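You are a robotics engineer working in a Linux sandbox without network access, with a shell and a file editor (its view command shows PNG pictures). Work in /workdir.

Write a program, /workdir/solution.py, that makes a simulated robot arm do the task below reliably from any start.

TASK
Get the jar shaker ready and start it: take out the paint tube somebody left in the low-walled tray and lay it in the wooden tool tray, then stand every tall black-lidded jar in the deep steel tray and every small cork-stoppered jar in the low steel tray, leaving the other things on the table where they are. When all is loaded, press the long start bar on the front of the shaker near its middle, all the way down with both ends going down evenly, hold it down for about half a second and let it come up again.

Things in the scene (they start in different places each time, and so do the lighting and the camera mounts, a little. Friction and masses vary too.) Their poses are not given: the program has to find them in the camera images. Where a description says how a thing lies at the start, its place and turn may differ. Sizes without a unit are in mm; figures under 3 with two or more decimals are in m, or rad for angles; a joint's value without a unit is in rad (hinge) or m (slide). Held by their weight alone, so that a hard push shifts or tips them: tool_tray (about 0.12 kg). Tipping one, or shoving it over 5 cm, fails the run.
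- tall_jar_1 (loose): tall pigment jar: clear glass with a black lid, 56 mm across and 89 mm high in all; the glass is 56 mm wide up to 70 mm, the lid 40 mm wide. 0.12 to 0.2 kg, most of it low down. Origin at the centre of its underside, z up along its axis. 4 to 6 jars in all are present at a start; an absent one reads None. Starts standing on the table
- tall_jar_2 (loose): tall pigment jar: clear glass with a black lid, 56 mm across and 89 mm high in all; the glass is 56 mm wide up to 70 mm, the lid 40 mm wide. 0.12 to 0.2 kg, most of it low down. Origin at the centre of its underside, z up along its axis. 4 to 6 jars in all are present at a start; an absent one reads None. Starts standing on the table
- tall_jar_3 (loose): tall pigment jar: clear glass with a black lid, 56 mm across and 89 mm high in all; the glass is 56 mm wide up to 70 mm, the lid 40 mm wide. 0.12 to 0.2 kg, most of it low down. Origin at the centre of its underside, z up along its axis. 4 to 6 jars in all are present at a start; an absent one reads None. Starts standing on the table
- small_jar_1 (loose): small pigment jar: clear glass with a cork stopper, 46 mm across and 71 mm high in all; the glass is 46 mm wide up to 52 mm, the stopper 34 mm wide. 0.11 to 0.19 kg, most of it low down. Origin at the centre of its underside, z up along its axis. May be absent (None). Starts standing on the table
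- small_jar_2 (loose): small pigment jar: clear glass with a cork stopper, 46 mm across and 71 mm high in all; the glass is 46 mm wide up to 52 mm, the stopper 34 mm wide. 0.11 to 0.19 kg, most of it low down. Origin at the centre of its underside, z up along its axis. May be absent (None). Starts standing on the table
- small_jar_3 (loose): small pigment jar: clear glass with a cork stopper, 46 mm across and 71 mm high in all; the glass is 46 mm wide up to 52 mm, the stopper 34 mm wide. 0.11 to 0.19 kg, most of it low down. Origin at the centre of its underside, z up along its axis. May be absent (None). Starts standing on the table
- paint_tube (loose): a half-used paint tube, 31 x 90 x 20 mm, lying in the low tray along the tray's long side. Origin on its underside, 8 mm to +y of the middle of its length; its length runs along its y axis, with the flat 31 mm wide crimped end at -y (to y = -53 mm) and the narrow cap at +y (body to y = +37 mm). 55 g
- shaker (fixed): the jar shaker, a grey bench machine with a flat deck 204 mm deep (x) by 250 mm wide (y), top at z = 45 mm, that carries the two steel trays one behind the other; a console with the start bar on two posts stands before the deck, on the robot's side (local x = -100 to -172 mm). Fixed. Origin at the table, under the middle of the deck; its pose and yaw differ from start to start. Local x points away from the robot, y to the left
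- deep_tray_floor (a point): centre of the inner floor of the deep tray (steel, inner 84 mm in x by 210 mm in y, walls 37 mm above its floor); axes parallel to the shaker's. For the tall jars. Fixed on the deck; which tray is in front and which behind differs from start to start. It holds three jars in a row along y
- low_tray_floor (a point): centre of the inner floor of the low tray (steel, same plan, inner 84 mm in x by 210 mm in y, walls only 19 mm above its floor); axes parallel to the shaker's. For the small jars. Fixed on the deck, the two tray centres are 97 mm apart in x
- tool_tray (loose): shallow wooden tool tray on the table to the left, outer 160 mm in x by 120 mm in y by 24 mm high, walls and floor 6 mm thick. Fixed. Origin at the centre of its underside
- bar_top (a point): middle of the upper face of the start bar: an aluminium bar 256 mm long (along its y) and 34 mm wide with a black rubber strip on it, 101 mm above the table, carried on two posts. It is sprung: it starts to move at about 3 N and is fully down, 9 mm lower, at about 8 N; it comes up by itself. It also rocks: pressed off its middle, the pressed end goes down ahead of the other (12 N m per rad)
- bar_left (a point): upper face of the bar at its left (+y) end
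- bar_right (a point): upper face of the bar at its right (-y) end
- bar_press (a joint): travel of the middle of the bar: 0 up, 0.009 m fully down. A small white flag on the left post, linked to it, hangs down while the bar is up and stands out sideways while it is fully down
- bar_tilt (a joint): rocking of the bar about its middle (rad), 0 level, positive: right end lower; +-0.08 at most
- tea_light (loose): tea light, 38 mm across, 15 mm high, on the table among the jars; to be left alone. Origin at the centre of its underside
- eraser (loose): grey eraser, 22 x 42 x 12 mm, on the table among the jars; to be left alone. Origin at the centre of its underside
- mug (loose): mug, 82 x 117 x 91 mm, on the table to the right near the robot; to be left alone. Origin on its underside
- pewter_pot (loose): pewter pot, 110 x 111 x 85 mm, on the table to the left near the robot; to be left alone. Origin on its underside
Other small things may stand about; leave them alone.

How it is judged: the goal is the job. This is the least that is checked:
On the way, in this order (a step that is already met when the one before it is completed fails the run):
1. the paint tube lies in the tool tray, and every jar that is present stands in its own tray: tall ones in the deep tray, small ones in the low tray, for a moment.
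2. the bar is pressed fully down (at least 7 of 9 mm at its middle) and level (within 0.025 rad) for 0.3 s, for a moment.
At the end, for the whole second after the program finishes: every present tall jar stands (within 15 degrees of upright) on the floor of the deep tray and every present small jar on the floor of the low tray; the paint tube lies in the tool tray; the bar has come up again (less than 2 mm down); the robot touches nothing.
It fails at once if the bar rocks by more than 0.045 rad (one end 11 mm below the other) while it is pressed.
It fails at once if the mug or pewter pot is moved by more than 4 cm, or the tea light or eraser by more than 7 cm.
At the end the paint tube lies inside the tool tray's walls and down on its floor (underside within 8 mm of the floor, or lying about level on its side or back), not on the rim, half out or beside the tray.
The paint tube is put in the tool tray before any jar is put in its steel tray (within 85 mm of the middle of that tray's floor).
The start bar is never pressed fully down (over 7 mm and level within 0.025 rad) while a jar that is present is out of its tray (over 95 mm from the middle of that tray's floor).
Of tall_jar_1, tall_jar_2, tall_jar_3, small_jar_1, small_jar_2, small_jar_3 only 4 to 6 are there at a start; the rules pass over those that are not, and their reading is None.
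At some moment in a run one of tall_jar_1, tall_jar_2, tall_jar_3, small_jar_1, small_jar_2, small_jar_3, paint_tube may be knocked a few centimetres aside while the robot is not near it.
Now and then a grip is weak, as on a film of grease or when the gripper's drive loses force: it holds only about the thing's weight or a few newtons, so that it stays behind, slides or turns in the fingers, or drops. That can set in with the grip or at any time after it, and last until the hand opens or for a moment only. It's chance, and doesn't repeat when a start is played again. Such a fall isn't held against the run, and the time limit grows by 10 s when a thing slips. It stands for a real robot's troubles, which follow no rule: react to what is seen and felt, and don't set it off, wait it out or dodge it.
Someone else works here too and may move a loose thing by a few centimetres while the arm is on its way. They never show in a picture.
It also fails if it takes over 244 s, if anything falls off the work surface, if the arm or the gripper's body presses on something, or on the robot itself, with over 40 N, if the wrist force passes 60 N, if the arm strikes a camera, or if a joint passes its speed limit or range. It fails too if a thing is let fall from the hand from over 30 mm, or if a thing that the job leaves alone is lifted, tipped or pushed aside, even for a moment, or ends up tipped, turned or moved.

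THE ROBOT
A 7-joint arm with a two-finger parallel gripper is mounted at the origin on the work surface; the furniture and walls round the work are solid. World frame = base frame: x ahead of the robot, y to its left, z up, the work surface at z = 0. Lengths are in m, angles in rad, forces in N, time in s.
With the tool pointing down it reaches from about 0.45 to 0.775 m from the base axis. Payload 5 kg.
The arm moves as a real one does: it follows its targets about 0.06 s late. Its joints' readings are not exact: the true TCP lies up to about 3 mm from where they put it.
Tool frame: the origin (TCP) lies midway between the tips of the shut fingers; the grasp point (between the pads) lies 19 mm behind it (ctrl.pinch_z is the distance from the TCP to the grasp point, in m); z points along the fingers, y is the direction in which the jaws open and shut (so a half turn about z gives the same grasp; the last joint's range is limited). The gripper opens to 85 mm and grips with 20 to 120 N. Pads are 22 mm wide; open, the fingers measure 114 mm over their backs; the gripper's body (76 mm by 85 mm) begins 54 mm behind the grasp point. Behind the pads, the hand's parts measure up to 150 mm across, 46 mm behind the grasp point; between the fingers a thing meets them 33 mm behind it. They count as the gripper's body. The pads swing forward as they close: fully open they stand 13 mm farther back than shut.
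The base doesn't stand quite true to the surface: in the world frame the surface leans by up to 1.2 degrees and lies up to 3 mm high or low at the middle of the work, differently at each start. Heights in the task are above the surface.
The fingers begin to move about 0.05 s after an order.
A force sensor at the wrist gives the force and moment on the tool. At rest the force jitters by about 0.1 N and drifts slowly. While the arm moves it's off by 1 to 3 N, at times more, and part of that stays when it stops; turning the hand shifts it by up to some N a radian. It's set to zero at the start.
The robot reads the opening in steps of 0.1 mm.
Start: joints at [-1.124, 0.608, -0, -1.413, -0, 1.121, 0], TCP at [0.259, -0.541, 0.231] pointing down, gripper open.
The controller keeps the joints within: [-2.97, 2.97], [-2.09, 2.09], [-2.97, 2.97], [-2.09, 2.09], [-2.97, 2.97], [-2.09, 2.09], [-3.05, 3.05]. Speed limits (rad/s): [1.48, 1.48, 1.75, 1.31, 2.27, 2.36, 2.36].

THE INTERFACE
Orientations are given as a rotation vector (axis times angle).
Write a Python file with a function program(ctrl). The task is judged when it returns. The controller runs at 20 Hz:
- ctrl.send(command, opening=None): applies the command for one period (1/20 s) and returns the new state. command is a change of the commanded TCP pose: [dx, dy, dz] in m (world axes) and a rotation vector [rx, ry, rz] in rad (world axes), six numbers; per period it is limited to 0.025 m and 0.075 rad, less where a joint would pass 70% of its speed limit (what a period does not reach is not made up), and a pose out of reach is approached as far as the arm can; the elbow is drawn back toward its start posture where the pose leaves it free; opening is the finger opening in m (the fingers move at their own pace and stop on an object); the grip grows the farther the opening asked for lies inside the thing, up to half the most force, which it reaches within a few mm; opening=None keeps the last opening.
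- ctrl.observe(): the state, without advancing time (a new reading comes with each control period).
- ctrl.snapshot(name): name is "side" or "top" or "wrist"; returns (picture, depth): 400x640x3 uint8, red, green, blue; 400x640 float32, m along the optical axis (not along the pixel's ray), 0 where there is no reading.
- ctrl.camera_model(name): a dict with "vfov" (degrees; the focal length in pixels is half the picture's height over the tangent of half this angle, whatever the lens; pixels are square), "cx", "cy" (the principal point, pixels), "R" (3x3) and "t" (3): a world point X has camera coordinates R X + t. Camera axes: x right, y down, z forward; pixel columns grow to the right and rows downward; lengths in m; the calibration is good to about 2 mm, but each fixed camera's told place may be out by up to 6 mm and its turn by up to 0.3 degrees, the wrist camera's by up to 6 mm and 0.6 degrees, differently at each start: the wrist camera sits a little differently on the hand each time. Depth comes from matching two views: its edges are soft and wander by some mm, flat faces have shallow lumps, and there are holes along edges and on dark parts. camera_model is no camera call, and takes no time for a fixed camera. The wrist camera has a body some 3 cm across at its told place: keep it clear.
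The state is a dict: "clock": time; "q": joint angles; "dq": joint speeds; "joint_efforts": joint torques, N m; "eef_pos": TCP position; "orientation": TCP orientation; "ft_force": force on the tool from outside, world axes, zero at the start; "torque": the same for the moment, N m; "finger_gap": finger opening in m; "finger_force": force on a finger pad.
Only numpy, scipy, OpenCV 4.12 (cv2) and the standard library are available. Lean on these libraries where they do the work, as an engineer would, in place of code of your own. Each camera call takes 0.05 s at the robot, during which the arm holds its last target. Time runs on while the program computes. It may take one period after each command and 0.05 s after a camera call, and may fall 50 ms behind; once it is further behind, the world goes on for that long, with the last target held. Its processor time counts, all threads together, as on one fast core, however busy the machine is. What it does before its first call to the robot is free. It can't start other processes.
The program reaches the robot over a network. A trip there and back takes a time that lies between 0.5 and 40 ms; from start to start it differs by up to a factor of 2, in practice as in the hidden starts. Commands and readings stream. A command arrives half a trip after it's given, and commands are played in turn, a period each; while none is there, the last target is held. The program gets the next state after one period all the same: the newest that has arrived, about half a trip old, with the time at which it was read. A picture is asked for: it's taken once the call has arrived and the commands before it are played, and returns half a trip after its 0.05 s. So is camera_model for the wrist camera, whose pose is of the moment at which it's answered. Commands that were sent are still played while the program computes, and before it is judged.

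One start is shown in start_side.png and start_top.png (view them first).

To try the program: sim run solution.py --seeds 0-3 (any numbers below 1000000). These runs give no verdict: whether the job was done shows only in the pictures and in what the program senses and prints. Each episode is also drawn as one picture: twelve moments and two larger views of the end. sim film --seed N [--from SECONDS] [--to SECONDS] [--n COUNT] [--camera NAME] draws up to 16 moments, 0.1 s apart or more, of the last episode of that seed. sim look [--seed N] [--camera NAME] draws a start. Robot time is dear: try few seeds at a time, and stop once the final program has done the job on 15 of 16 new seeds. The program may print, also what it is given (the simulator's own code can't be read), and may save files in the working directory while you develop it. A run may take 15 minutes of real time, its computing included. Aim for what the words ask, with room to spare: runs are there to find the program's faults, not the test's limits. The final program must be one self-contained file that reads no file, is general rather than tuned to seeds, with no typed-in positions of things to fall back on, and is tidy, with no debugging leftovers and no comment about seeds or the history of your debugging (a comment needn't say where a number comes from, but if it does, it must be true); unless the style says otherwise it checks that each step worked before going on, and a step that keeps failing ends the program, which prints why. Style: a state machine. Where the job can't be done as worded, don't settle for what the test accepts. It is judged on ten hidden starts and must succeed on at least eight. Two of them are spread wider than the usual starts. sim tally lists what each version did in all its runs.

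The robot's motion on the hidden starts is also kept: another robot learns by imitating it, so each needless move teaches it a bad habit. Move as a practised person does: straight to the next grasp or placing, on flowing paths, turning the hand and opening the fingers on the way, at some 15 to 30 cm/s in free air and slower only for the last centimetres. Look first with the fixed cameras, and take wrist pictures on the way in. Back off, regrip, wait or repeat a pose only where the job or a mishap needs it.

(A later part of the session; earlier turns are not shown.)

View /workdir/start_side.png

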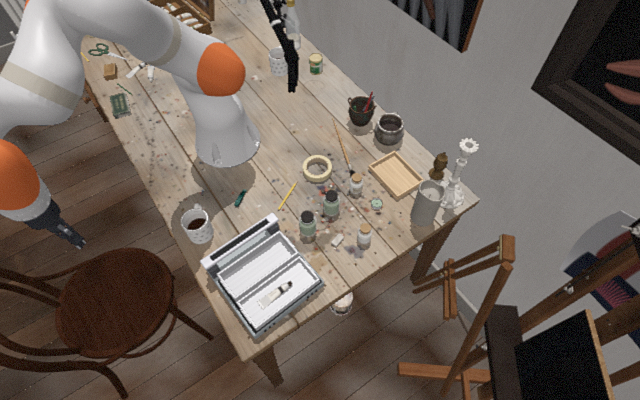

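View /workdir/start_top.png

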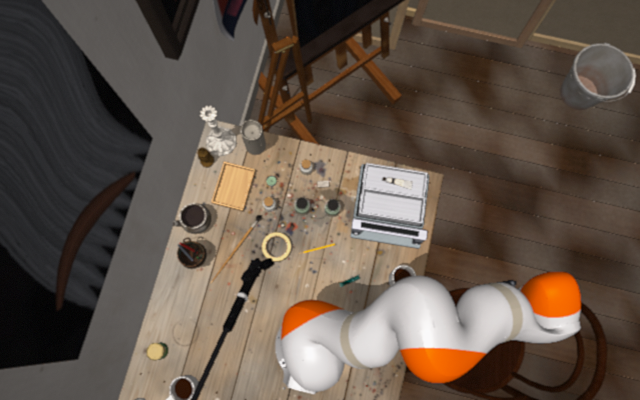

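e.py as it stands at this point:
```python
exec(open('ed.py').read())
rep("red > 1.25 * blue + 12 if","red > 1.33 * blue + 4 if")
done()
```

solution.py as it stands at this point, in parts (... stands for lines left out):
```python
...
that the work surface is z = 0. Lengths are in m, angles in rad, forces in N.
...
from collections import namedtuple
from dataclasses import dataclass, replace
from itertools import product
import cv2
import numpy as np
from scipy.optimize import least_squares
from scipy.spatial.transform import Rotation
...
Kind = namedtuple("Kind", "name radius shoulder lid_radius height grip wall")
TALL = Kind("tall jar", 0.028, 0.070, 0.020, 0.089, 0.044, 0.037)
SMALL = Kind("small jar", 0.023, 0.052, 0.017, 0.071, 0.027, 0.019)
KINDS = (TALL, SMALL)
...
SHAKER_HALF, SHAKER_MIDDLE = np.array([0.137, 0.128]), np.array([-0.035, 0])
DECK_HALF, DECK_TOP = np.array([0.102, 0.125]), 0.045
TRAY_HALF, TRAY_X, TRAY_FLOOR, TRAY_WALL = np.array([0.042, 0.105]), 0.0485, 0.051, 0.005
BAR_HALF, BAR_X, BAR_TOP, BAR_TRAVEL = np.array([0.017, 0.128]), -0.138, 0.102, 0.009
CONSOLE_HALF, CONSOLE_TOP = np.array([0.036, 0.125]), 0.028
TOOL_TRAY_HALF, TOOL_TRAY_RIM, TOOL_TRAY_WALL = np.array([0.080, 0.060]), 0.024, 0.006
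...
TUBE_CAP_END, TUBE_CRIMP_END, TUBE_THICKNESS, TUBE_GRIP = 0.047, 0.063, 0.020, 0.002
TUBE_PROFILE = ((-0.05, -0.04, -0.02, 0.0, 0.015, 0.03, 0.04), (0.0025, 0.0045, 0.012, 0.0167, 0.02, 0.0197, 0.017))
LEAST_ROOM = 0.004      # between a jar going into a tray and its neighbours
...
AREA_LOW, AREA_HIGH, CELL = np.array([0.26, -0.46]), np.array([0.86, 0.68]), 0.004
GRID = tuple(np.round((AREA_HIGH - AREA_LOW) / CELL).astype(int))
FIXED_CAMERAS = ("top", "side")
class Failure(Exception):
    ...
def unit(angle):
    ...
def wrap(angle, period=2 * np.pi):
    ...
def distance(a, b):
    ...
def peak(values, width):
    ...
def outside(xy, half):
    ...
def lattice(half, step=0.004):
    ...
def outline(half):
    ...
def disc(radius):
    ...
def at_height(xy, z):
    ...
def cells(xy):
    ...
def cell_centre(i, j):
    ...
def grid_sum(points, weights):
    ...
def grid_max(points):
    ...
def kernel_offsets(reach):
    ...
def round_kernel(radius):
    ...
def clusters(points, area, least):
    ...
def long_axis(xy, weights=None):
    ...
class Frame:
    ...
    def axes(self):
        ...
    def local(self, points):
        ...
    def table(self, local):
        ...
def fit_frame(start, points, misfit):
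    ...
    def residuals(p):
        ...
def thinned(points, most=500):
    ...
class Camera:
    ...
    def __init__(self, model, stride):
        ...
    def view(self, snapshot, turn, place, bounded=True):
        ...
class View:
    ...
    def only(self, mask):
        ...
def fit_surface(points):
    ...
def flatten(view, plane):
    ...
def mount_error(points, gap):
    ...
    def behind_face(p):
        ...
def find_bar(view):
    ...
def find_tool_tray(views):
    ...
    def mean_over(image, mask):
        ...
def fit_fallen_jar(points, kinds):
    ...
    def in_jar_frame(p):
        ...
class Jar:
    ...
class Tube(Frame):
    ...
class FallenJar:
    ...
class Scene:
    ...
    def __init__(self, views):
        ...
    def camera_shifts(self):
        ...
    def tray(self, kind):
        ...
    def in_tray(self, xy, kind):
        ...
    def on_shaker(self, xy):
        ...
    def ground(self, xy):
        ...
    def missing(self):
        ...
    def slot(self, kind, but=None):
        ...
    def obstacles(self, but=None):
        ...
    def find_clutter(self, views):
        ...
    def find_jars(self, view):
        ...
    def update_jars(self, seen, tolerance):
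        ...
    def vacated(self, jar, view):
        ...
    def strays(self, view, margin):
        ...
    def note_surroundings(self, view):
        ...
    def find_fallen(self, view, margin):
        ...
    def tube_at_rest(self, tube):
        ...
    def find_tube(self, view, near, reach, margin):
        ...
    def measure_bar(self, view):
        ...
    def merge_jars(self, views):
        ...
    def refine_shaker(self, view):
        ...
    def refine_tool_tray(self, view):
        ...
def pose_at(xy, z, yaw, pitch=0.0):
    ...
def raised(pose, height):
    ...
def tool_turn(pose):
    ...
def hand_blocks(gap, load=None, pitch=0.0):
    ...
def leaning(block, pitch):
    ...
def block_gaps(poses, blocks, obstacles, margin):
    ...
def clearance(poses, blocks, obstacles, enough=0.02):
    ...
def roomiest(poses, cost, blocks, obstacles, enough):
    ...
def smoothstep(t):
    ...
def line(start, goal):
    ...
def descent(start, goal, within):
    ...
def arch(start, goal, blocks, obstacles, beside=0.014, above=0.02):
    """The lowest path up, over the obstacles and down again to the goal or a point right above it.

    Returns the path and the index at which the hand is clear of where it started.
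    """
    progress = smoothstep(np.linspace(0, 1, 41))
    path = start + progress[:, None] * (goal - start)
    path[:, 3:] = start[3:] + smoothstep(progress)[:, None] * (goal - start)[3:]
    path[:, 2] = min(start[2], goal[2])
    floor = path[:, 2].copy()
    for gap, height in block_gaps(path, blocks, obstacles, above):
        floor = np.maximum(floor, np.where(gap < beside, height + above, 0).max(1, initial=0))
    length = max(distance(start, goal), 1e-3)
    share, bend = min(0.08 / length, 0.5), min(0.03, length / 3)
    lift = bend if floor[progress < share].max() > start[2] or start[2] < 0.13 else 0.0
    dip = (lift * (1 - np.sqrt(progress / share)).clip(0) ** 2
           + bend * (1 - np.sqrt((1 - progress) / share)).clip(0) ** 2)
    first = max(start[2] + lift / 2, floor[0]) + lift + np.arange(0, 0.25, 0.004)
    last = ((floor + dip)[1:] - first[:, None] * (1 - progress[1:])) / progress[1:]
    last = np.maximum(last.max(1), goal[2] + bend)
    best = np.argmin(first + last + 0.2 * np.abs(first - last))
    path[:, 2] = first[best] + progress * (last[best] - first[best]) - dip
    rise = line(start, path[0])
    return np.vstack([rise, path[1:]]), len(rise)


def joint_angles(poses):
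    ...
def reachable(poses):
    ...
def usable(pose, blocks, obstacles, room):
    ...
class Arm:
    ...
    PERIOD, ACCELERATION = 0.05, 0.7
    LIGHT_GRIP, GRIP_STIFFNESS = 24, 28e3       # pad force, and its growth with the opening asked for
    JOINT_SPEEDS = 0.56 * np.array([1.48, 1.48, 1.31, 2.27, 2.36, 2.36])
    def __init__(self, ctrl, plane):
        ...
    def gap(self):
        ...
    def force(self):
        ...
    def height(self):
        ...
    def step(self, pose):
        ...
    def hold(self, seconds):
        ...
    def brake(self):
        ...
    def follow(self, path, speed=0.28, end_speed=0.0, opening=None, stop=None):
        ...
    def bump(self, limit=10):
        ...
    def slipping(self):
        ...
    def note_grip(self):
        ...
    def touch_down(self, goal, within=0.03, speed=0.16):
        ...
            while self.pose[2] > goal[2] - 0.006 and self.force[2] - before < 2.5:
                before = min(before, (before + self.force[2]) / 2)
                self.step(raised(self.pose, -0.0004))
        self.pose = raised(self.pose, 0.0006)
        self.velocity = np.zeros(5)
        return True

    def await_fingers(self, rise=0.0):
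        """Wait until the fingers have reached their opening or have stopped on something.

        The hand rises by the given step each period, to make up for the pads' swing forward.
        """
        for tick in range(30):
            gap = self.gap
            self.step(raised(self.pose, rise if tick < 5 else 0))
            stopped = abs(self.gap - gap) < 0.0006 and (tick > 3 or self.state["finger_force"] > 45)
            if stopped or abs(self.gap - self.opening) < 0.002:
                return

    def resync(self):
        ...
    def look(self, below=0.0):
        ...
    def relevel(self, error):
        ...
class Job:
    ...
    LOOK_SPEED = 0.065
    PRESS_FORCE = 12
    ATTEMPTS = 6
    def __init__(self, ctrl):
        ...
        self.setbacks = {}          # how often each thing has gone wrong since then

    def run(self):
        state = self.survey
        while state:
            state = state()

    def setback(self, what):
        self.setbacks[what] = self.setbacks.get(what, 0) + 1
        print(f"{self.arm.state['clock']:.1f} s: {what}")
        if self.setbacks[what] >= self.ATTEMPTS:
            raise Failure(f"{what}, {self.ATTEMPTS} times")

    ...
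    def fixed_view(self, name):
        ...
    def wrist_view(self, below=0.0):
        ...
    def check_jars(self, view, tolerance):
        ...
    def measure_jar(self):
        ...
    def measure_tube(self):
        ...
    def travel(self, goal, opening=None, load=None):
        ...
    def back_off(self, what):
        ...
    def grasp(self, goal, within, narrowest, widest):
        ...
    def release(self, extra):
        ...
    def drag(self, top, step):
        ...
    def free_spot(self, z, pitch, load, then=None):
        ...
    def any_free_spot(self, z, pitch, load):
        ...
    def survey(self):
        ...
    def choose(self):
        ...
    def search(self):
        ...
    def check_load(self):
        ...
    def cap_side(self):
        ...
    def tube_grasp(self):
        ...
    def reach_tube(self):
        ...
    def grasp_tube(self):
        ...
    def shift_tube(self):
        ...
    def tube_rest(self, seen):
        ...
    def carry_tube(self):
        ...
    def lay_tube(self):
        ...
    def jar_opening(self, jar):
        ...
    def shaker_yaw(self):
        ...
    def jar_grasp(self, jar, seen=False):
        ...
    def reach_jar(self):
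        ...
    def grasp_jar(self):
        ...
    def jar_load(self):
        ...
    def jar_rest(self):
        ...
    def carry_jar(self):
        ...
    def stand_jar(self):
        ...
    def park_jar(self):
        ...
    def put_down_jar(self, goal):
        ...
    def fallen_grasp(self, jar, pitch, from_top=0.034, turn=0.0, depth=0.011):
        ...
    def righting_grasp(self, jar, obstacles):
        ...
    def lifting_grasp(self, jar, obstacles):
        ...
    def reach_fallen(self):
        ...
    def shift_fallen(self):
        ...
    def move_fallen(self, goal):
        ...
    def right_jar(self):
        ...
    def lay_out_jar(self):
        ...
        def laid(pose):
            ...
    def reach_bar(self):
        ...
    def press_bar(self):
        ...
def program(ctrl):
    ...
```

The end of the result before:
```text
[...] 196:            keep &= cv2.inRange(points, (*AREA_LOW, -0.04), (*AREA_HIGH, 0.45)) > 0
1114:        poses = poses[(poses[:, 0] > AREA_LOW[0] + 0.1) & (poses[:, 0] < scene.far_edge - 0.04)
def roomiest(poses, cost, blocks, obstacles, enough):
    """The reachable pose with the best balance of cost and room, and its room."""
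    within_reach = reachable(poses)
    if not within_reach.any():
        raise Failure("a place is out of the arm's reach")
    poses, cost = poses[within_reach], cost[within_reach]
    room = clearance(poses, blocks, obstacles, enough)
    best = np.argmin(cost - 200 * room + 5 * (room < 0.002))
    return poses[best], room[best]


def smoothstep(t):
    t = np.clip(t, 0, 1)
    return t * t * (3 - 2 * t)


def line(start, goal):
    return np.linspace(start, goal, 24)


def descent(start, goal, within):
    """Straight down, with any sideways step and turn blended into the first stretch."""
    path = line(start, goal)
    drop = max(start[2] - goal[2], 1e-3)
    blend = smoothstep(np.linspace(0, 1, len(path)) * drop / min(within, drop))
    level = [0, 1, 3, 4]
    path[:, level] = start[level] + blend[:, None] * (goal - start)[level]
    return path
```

```bash
cd /workdir; sim run x.py --seeds 105 | tail -8; cat > t12.py <<'E'
import pickle,glob
exec(open('solution.py').read())
np.set_printoptions(precision=3,suppress=True,linewidth=170)
seen=set()
for f in sorted(glob.glob('data/r_*'))[::-1]:
    L,S,E,M=pickle.load(open(f,'rb'));V=[]
    for s in S[:2]:
        c=Camera(M[s['n']],1);v=c.view((s['im'],s['dep']),c.turn,c.place);flatten(v,fit_surface(v.points));V.append(v)
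    sc=Scene(V)
    key=tuple(sc.shaker.xy.round(2))
    if key in seen: continue
    seen.add(key)
    c=sc.clutter; d=distance(c,sc.tool_tray.xy); hi=c[:,2]>0.2
    near=c[hi][np.argsort(d[hi])[:3]]
    w=c[hi&(np.abs(c[:,0]-sc.tool_tray.xy[0])<0.05)&(c[:,1]>0.55)]
    print(f,sc.tool_tray.xy,round(sc.tool_tray.yaw,2),d[hi].min().round(3),near.ravel(),'wall',np.percentile(w[:,1],[0,10,50]) if len(w) else None)
E
python3 t12.py
```

```text
seed 105: ran (1.96 s, 0.38 s of it while the program computed)
  peaks (forces smoothed over 0.04 s; joint_speed as a share of its limit): {'wrist_N': 0.03, 'joint_speed': 0.0}
  printed:
    found 2 tall and 2 small jars
    stopped: survey only
    data/r_22691320.pkl survey@0.0 choose@0.6 reach_tube@0.6
    end: [('t', -170, 258), ('t', -84, 291), ('s', -4, 389), ('s', 8, 196)]
1 run
data/r_22691320.pkl [0.408 0.5  ] 0.0 0.086 [0.41  0.586 0.441 0.406 0.586 0.438 0.414 0.586 0.441] wall [0.586 0.59  0.61 ]
data/r_22636729.pkl [0.508 0.376] -0.13 0.164 [0.626 0.49  0.262 0.626 0.494 0.261 0.622 0.498 0.26 ] wall [0.59  0.606 0.614]
data/r_22634929.pkl [0.436 0.416] -0.13 0.166 [0.438 0.582 0.442 0.442 0.582 0.441 0.434 0.586 0.454] wall [0.582 0.586 0.606]
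data/r_22624442.pkl [0.4   0.424] 0.0 0.158 [0.434 0.578 0.446 0.438 0.578 0.447 0.442 0.578 0.445] wall [0.578 0.602 0.606]
data/r_22604618.pkl [0.456 0.4  ] 0.0 0.178 [0.462 0.578 0.444 0.45  0.578 0.441 0.446 0.578 0.444] wall [0.578 0.582 0.602]
data/r_22557732.pkl [0.404 0.46 ] 0.0 0.126 [0.406 0.586 0.446 0.402 0.586 0.449 0.394 0.586 0.45 ] wall [0.586 0.59  0.61 ]
data/r_22555857.pkl [0.504 0.352] 0.13 0.176 [0.622 0.482 0.265 0.618 0.486 0.26  0.622 0.486 0.265] wall [0.582 0.602 0.61 ]
data/r_22495654.pkl [0.448 0.404] 0.13 0.179 [0.462 0.582 0.42  0.466 0.582 0.426 0.462 0.586 0.441] wall [0.582 0.598 0.602]
data/r_22493930.pkl [0.4   0.408] 0.0 0.17 [0.402 0.578 0.451 0.398 0.578 0.454 0.39  0.578 0.453] wall [0.578 0.582 0.602]
data/r_22483840.pkl [0.404 0.48 ] 0.0 0.11 [0.394 0.59  0.445 0.418 0.59  0.438 0.438 0.586 0.441] wall [0.586 0.59  0.61 ]
data/r_22481635.pkl [0.484 0.412] 0.0 0.159 [0.622 0.49  0.262 0.626 0.486 0.262 0.622 0.494 0.256] wall [0.59  0.598 0.606]
```

```bash
cd /workdir; sed -n 36,46p solution.py; cat > e.py <<'E'
exec(open('ed.py').read())
rep('''    progress = smoothstep(np.linspace(0, 1, 41))
    path = start +''','''    obstacles = obstacles[obstacles[:, 2] < 0.35]       # anything higher is a wall, which no arch gets over
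    progress = smoothstep(np.linspace(0, 1, 41))
    path = start +''')
done()
E
python3 e.py; cat > t13.py <<'E'
import pickle,glob
exec(open('solution.py').read())
np.set_printoptions(precision=3,suppress=True,linewidth=170)
seen=set()
for f in sorted(glob.glob('data/r_*'))[::-1]:
    L,S,E,M=pickle.load(open(f,'rb'));V=[]
    for s in S[:2]:
        c=Camera(M[s['n']],1);v=c.view((s['im'],s['dep']),c.turn,c.place);flatten(v,fit_surface(v.points));V.append(v)
    sc=Scene(V)
    key=tuple(sc.shaker.xy.round(2))
    if key in seen: continue
    seen.add(key)
    c=sc.clutter; h=c[(c[:,2]>0.35)&(c[:,1]<0.55)]
    out=[]
    for y in (0.48,0.49,0.50,0.51):
        p,_=arch(pose_at(sc.tray(SMALL).xy,0.06,0),pose_at(np.array([0.41,y]),0.09,0),hand_blocks(0.02,(0,0,.053,.016,0,-.015)),sc.obstacles()); out.append(p[:,2].max())
    print(f,len(h),(h.min(0),h.max(0)) if len(h) else '',np.array(out))
E
python3 t13.py
```

```text
TUBE_CAP_END, TUBE_CRIMP_END, TUBE_THICKNESS, TUBE_GRIP = 0.047, 0.063, 0.020, 0.002
TUBE_PROFILE = ((-0.05, -0.04, -0.02, 0.0, 0.015, 0.03, 0.04), (0.0025, 0.0045, 0.012, 0.0167, 0.02, 0.0197, 0.017))
LEAST_ROOM = 0.004      # between a jar going into a tray and its neighbours

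# The part of the table frame that is searched, and the grid laid over it.
AREA_LOW, AREA_HIGH, CELL = np.array([0.26, -0.46]), np.array([0.86, 0.68]), 0.004
GRID = tuple(np.round((AREA_HIGH - AREA_LOW) / CELL).astype(int))
FIXED_CAMERAS = ("top", "side")


class Failure(Exception):
data/r_22691320.pkl 0  [0.149 0.149 0.149 0.175]
data/r_22636729.pkl 0  [0.152 0.152 0.152 0.177]
data/r_22634929.pkl 0  [0.149 0.149 0.149 0.181]
data/r_22624442.pkl 0  [0.149 0.149 0.177 0.177]
data/r_22604618.pkl 0  [0.149 0.149 0.176 0.18 ]
data/r_22557732.pkl 0  [0.149 0.149 0.15  0.18 ]
data/r_22555857.pkl 0  [0.149 0.149 0.149 0.173]
data/r_22495654.pkl 0  [0.149 0.149 0.181 0.181]
data/r_22493930.pkl 0  [0.149 0.15  0.15  0.176]
data/r_22483840.pkl 0  [0.149 0.149 0.149 0.162]
data/r_22481635.pkl 0  [0.152 0.152 0.174 0.177]
```

```bash
cd /workdir; sim run solution.py --seeds 105 ; sim run solution.py --seeds 108-111
```

```text
seed 105: ran (40.31 s, 0.34 s of it while the program computed)
  peaks (forces smoothed over 0.04 s; joint_speed as a share of its limit): {'wrist_N': 19.73, 'joint_speed': 0.5}; upsets: ['tall_jar_1 was moved 29 mm at 4.9 s', 'small_jar_2 knocked at 26.8 s']
  printed:
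    found 2 tall and 2 small jars
    29.7 s: the grip gave way
    done: the bar went down 9.4 mm, rocked -0.001 rad and came up again
seed 105 drawn, picture: /workdir/pics/film_48_105.png
1 run
seed 108: ran (44.28 s, 0.33 s of it while the program computed)
  peaks (forces smoothed over 0.04 s; joint_speed as a share of its limit): {'wrist_N': 21.99, 'joint_speed': 0.54}; upsets: ['tall_jar_1 was moved 27 mm at 5.0 s']
  printed:
    found 2 tall and 2 small jars
    17.4 s: the grip gave way
    20.9 s: the grip gave way
    24.2 s: the grip gave way
    done: the bar went down 9.2 mm, rocked 0.001 rad and came up again
seed 109: ran (51.78 s, 0.33 s of it while the program computed)
  peaks (forces smoothed over 0.04 s; joint_speed as a share of its limit): {'wrist_N': 23.89, 'joint_speed': 0.56}
  printed:
    found 3 tall and 3 small jars
    24.1 s: the grip gave way
    done: the bar went down 9.6 mm, rocked -0.002 rad and came up again
seed 110: ran (42.93 s, 0.33 s of it while the program computed)
  peaks (forces smoothed over 0.04 s; joint_speed as a share of its limit): {'wrist_N': 21.28, 'joint_speed': 0.55}
  printed:
    found 3 tall and 1 small jars
    17.7 s: the grip gave way
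    done: the bar went down 9.2 mm, rocked -0.000 rad and came up again
seed 111: ran (53.18 s, 0.41 s of it while the program computed)
  peaks (forces smoothed over 0.04 s; joint_speed as a share of its limit): {'wrist_N': 20.75, 'joint_speed': 0.5}; upsets: ['tall_jar_1 knocked at 11.2 s']
  printed:
    found 3 tall and 3 small jars
    done: the bar went down 9.2 mm, rocked 0.001 rad and came up again
seed 108 drawn, picture: /workdir/pics/film_52_108.png
seed 109 drawn, picture: /workdir/pics/film_52_109.png
seed 110 drawn, picture: /workdir/pics/film_52_110.png
seed 111 drawn, picture: /workdir/pics/film_52_111.png
4 run
```

View /workdir/pics/film_52_108.png

```bash
cd /workdir; cat > ends.py <<'E'
import sys,cv2,numpy as np,glob
rows=[]
for s in sys.argv[1:]:
    im=cv2.imread(sorted(glob.glob('pics/film_*_%s.png'%s),key=lambda f:int(f.split('_')[1]))[-1])
    a=cv2.resize(im[40:200,50:260],(420,320),interpolation=cv2.INTER_CUBIC); b=cv2.resize(im[490:650,950:1160],(420,320),interpolation=cv2.INTER_CUBIC)
    r=np.hstack([a,b,im[770:1090,730:1080],cv2.resize(im[675:1125,:600],(427,320))]); cv2.putText(r,s,(5,25),0,1,(0,255,255),2); rows.append(r)
cv2.imwrite('pics/ends.png',np.vstack(rows))
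E
python3 ends.py 105 109 110 111; sim film --seed 108 --from 16 --to 26.5 --n 16 --camera side; sed -n 866,880p solution.py; sed -n 1213,1240p solution.py; sed -n 1397,1460p solution.py
```

View /workdir/pics/ends.png

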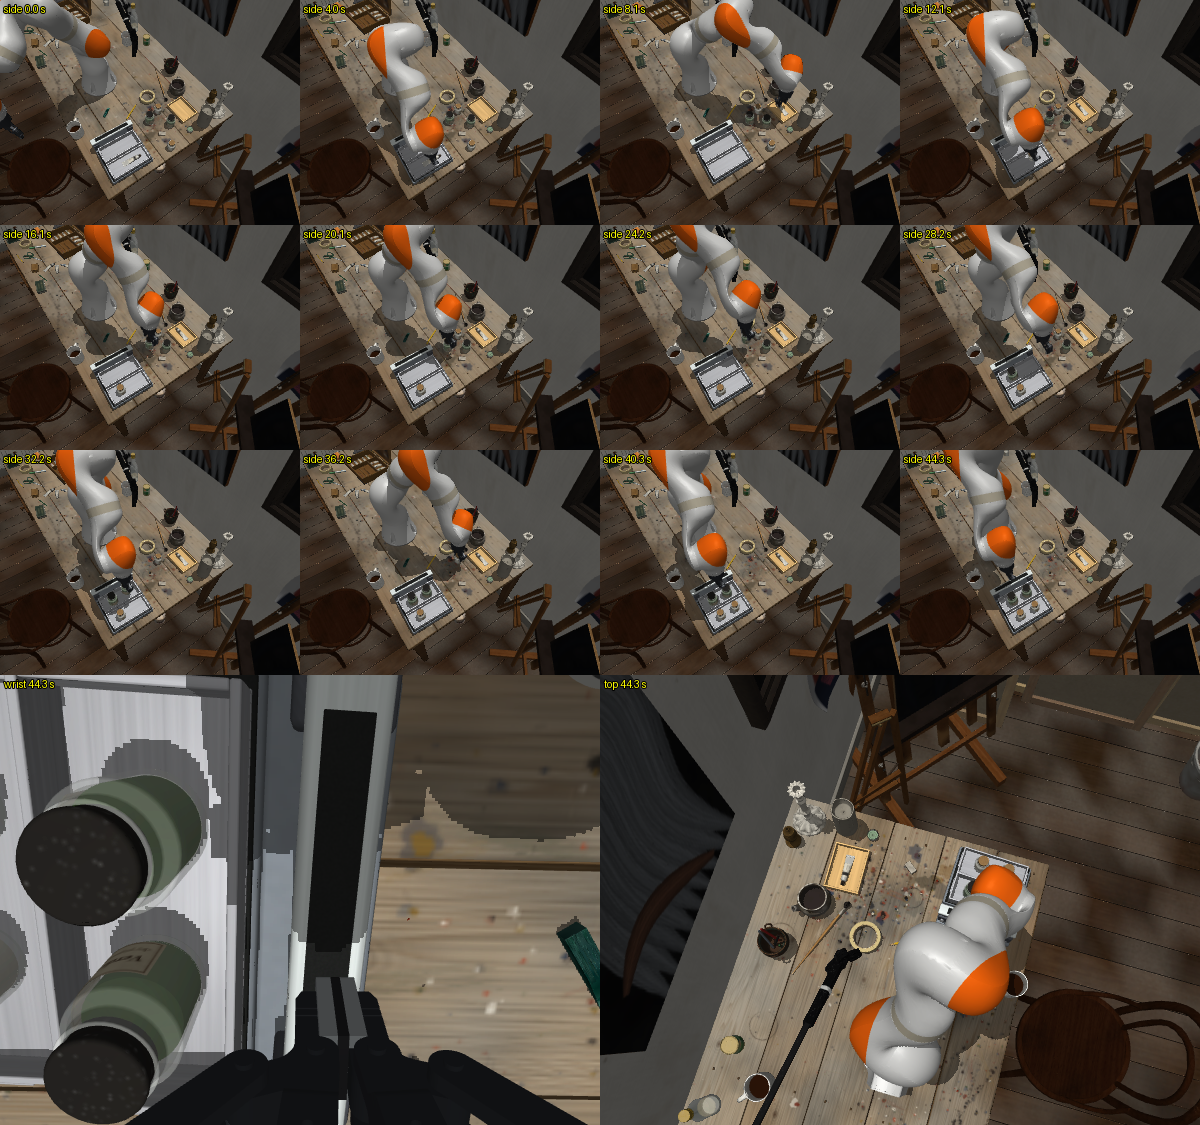

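```text
picture: /workdir/pics/part_2_108.png
        return lambda: np.linalg.norm(self.force - self.usual_force) > limit

    def slipping(self):
        """Whether the fingers have closed further on the load, or have lost much of their force."""
        expected = self.held_force if self.opening == 0 else min(self.held_force, 10)
        return self.gap < self.held_gap - 0.003 or self.state["finger_force"] < 0.5 * expected

    def note_grip(self):
        self.held_gap, self.held_force = self.gap, self.state["finger_force"]

    def touch_down(self, goal, within=0.03, speed=0.16):
        """Lower the load until it is felt to stand. False if it slipped or met something on the way.

        The grip is eased for the last stretch, so that a load that hangs low slides back in the fingers.
        """
    def check_load(self):
        """A carry was cut short: go on if the thing is still held, else look for it."""
        arm = self.arm
        arm.opening = 0.0
        for _ in range(20):
            gap = arm.gap
            arm.hold(0.05)
            if arm.gap < 0.008 or (abs(arm.gap - gap) < 0.0006 and arm.state["finger_force"] > 0.3):
                break
        if arm.gap < 0.008:
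            self.setback("the load slipped out of the fingers")
            return self.search
        arm.note_grip()
        self.setback("the grip gave way")
        if self.fallen:
            return self.lay_out_jar
        arm.look(0.06 if self.tube else 0.1)
        if self.tube:
            inside = self.scene.ground(arm.pose) == TOOL_TRAY_WALL and arm.pose[2] < 0.07
            return self.lay_tube if inside else self.carry_tube
        self.measure_jar()
        rest = self.jar_rest()
        if rest is not None and distance(rest, arm.pose) < 0.005:
            return self.stand_jar
        unsafe = self.hang > self.jar.kind.grip + 0.013 or arm.held_force < 35
        return self.park_jar if unsafe and self.scene.ground(arm.pose) == 0 else self.carry_jar

    # ---- states: the paint tube
    def grasp_jar(self):
        jar, kind = self.jar, self.jar.kind
        base = self.scene.ground(jar.xy)
        above_lid = self.arm.pose[2] - base - kind.height
        if not self.grasp(self.goal, above_lid + 0.01, 2 * kind.lid_radius + 0.003, 2 * kind.radius + 0.004):
            return self.reach_jar
        self.scene.jars.remove(jar)
        self.hang = self.goal[2] - base
        return self.carry_jar

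    def jar_load(self):
        return 0, 0, 0, 0, self.jar.kind.radius, -self.hang

    def jar_rest(self):
        """The pose that stands the held jar in its tray, or None if there is no room."""
        tray, y = self.scene.tray(self.jar.kind), self.scene.slot(self.jar.kind)[0]
        return None if y is None else pose_at(tray.table([0, y]), TRAY_FLOOR + self.hang, self.shaker_yaw())

    def carry_jar(self):
        scene, kind = self.scene, self.jar.kind
        rest = self.jar_rest()
        if rest is None:
            self.setback("there is no room in the tray")
            return self.park_jar
        shared = any(scene.in_tray(j.xy, kind) for j in scene.jars)
        if not self.travel(raised(rest, (kind.height if shared else kind.wall) + 0.015), load=self.jar_load()):
            return self.check_load
        self.check_jars(self.wrist_view(self.hang + 0.005), 0)
        return self.stand_jar

    def stand_jar(self):
        offset = self.measure_jar()
        goal = self.jar_rest()
        if goal is None or distance(goal, self.arm.pose) > 0.015:
            self.setback("a jar in the tray has been moved")
            return self.carry_jar
        self.jar.xy = goal[:2].copy()
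        goal[:2] -= offset * unit(goal[3])
        return self.put_down_jar(goal)

    def park_jar(self):
        """Stand the held jar on the table, to take it again later."""
        goal = self.any_free_spot(self.hang, 0.0, self.jar_load())
        if distance(goal, self.arm.pose) > 0.001 and not self.travel(raised(goal, 0.02), load=self.jar_load()):
            return self.check_load
        self.jar.xy = goal[:2]
        return self.put_down_jar(goal)

    def put_down_jar(self, goal):
        arm = self.arm
        if not arm.touch_down(goal, 0.02):
            if arm.slipping():
                return self.check_load
            self.back_off("a jar met something on its way down")
            return self.carry_jar
        self.scene.jars.append(self.jar)
        self.release(2 * self.jar.kind.radius + 0.009 - arm.gap)
        self.check_jars(self.fixed_view("top"), 0.012)
        arm.await_fingers()
        arm.resync()
        return self.choose

    # ---- states: a jar that has fallen over
```

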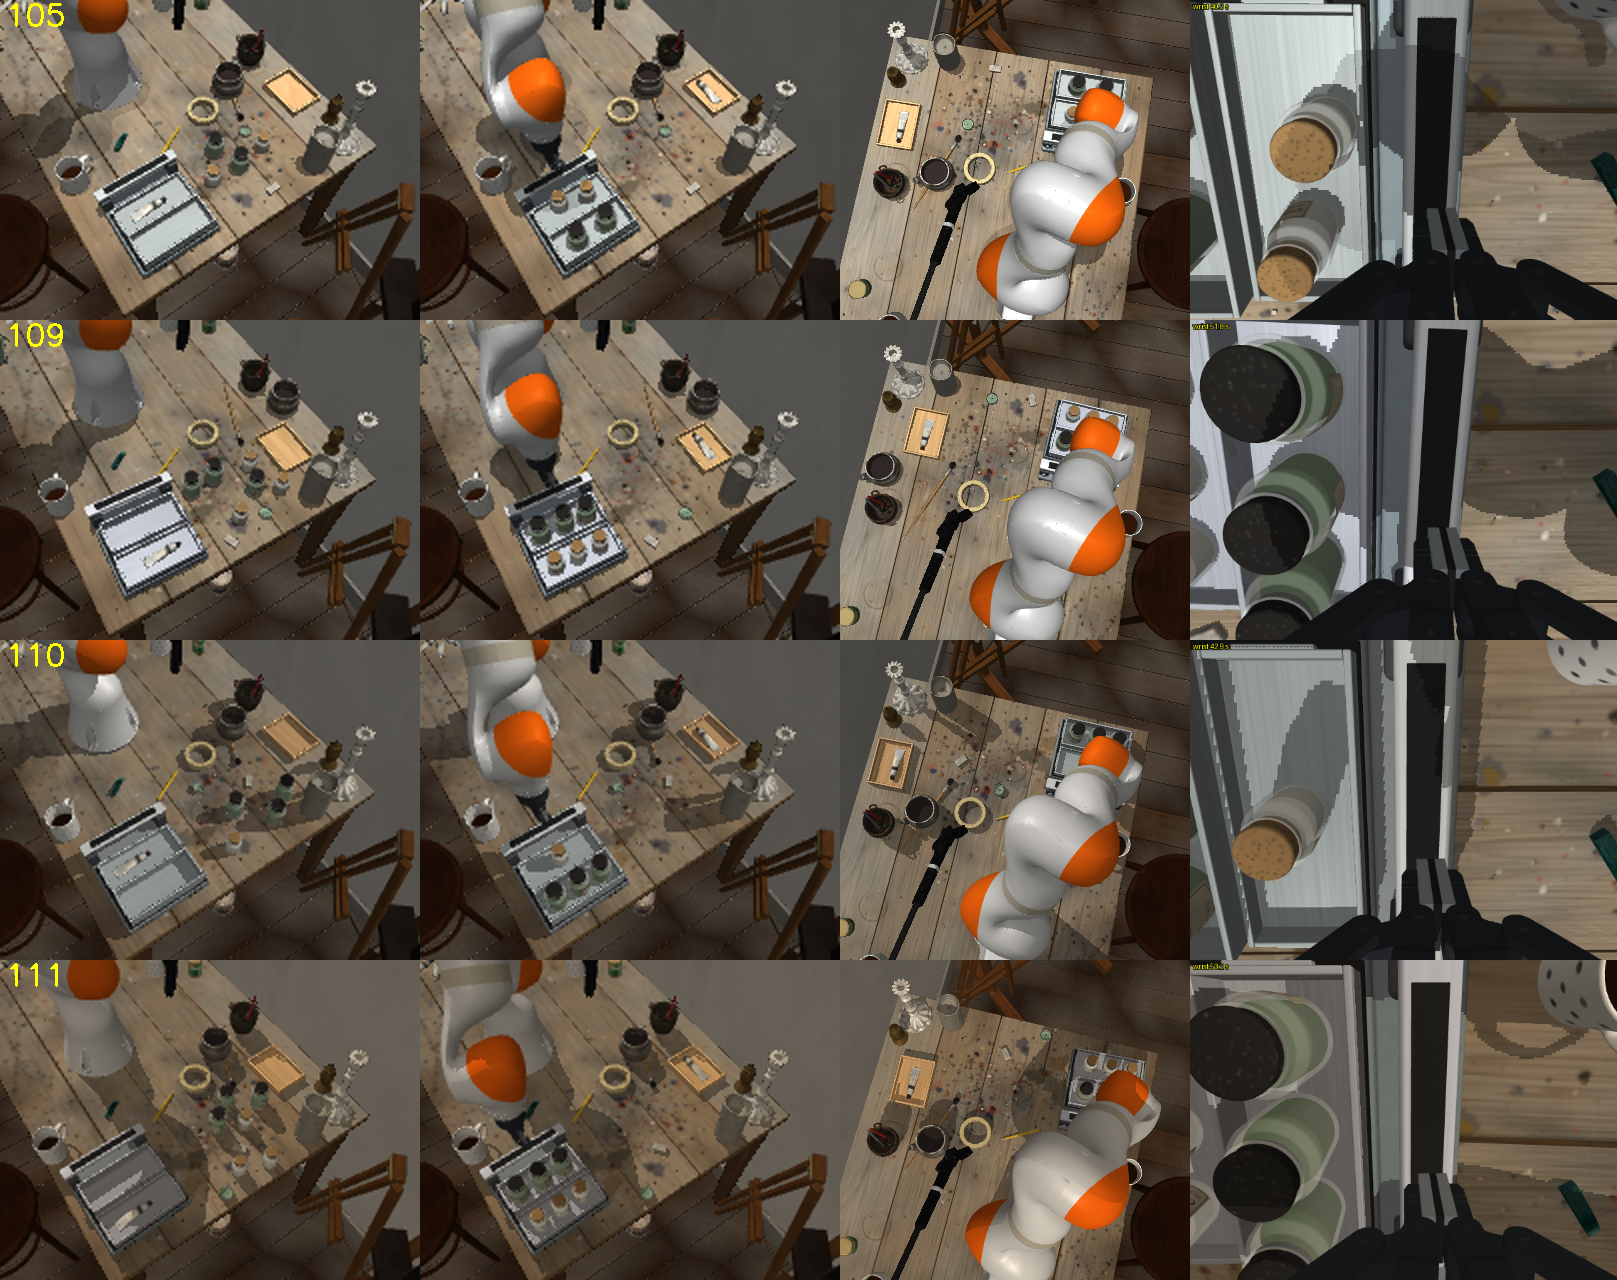

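View /workdir/pics/part_2_108.png

```bash
cd /workdir; sim film --seed 108 --from 16.4 --to 25.4 --n 16 --camera wrist; grep -n "def setback" -A12 solution.py; sed -n 1147,1176p solution.py; grep -n "def await_fingers" -A22 solution.py; cp pics/part_3_108.png pics/w.png
```

View /workdir/pics/w.png

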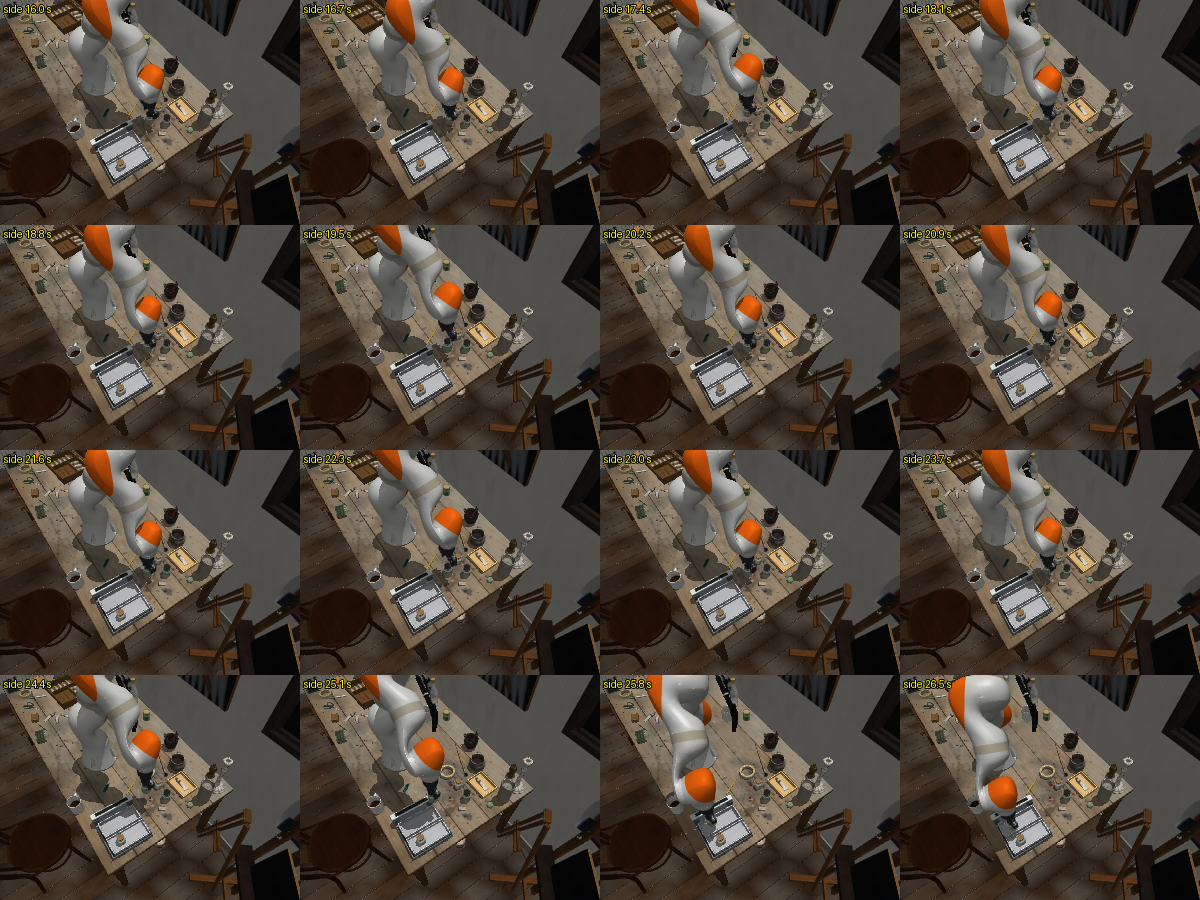

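```text
picture: /workdir/pics/part_3_108.png
978:    def setback(self, what):
979-        self.setbacks[what] = self.setbacks.get(what, 0) + 1
980-        print(f"{self.arm.state['clock']:.1f} s: {what}")
981-        if self.setbacks[what] >= self.ATTEMPTS:
982-            raise Failure(f"{what}, {self.ATTEMPTS} times")
983-
984-    # ---- looking
985-
986-    def fixed_view(self, name):
987-        index = FIXED_CAMERAS.index(name)
988-        camera = self.cameras[index]
989-        view = camera.view(self.ctrl.snapshot(name), camera.turn, camera.place)
990-        flatten(view, self.planes[index])
    def choose(self):
        scene = self.scene
        self.jar = self.fallen = None
        scene.nearby = scene.nearby[:0]
        if self.tube:
            return self.reach_tube
        if len(scene.jars) + len(scene.fallen) < sum(scene.count.values()):
            return self.search
        if not scene.missing():
            scene.fallen = []
        waiting = sorted((j for j in scene.jars if not scene.in_tray(j.xy, j.kind)),
                         key=lambda j: distance(j.xy, scene.shaker.xy))
        if len(scene.jars) - len(waiting) > self.loaded:
            self.loaded, self.setbacks = len(scene.jars) - len(waiting), {}
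        free = next((j for j in waiting if self.jar_grasp(j)[1] > 0.006), None)
        # A fallen jar waits for the table to clear, unless it is on the shaker or nothing else can be taken.
        scene.fallen.sort(key=lambda points: distance(points.mean(0), scene.shaker.xy))
        if scene.fallen and (not free or scene.on_shaker(scene.fallen[0].mean(0))):
            return self.reach_fallen
        if not waiting:
            return self.reach_bar
        self.jar = free or waiting[0]
        kind = self.jar.kind
        placed = [j for j in scene.jars if scene.in_tray(j.xy, kind)]
        if placed and scene.slot(kind)[1] <= LEAST_ROOM:
            self.setback("a jar in a tray stands in the way of the next")
            self.jar = max(placed, key=lambda j: (j.kind is not kind, scene.slot(kind, but=j)[1]))
        self.goal = self.jar_grasp(self.jar)[0]
        return self.reach_jar

898:    def await_fingers(self, rise=0.0):
899-        """Wait until the fingers have reached their opening or have stopped on something.
900-
901-        The hand rises by the given step each period, to make up for the pads' swing forward.
902-        """
903-        for tick in range(30):
904-            gap = self.gap
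905-            self.step(raised(self.pose, rise if tick < 5 else 0))
906-            stopped = abs(self.gap - gap) < 0.0006 and (tick > 3 or self.state["finger_force"] > 45)
907-            if stopped or abs(self.gap - self.opening) < 0.002:
908-                return
909-
910-    def resync(self):
911-        """At rest: take up any part of the commands that the controller did not carry out."""
912-        place, turn = np.array(self.state["eef_pos"]), Rotation.from_rotvec(self.state["orientation"])
913-        if np.linalg.norm(place - self.target[0]) > 0.003 and np.abs(self.state["dq"]).max() < 0.02:
914-            self.target = place, turn
915-
916-    def look(self, below=0.0):
917-        """A wrist view without the hand and what it holds; those points go to in_hand, in the tool frame.
918-
919-        below is how far past the TCP the load, if there is one, may reach.
920-        """
```

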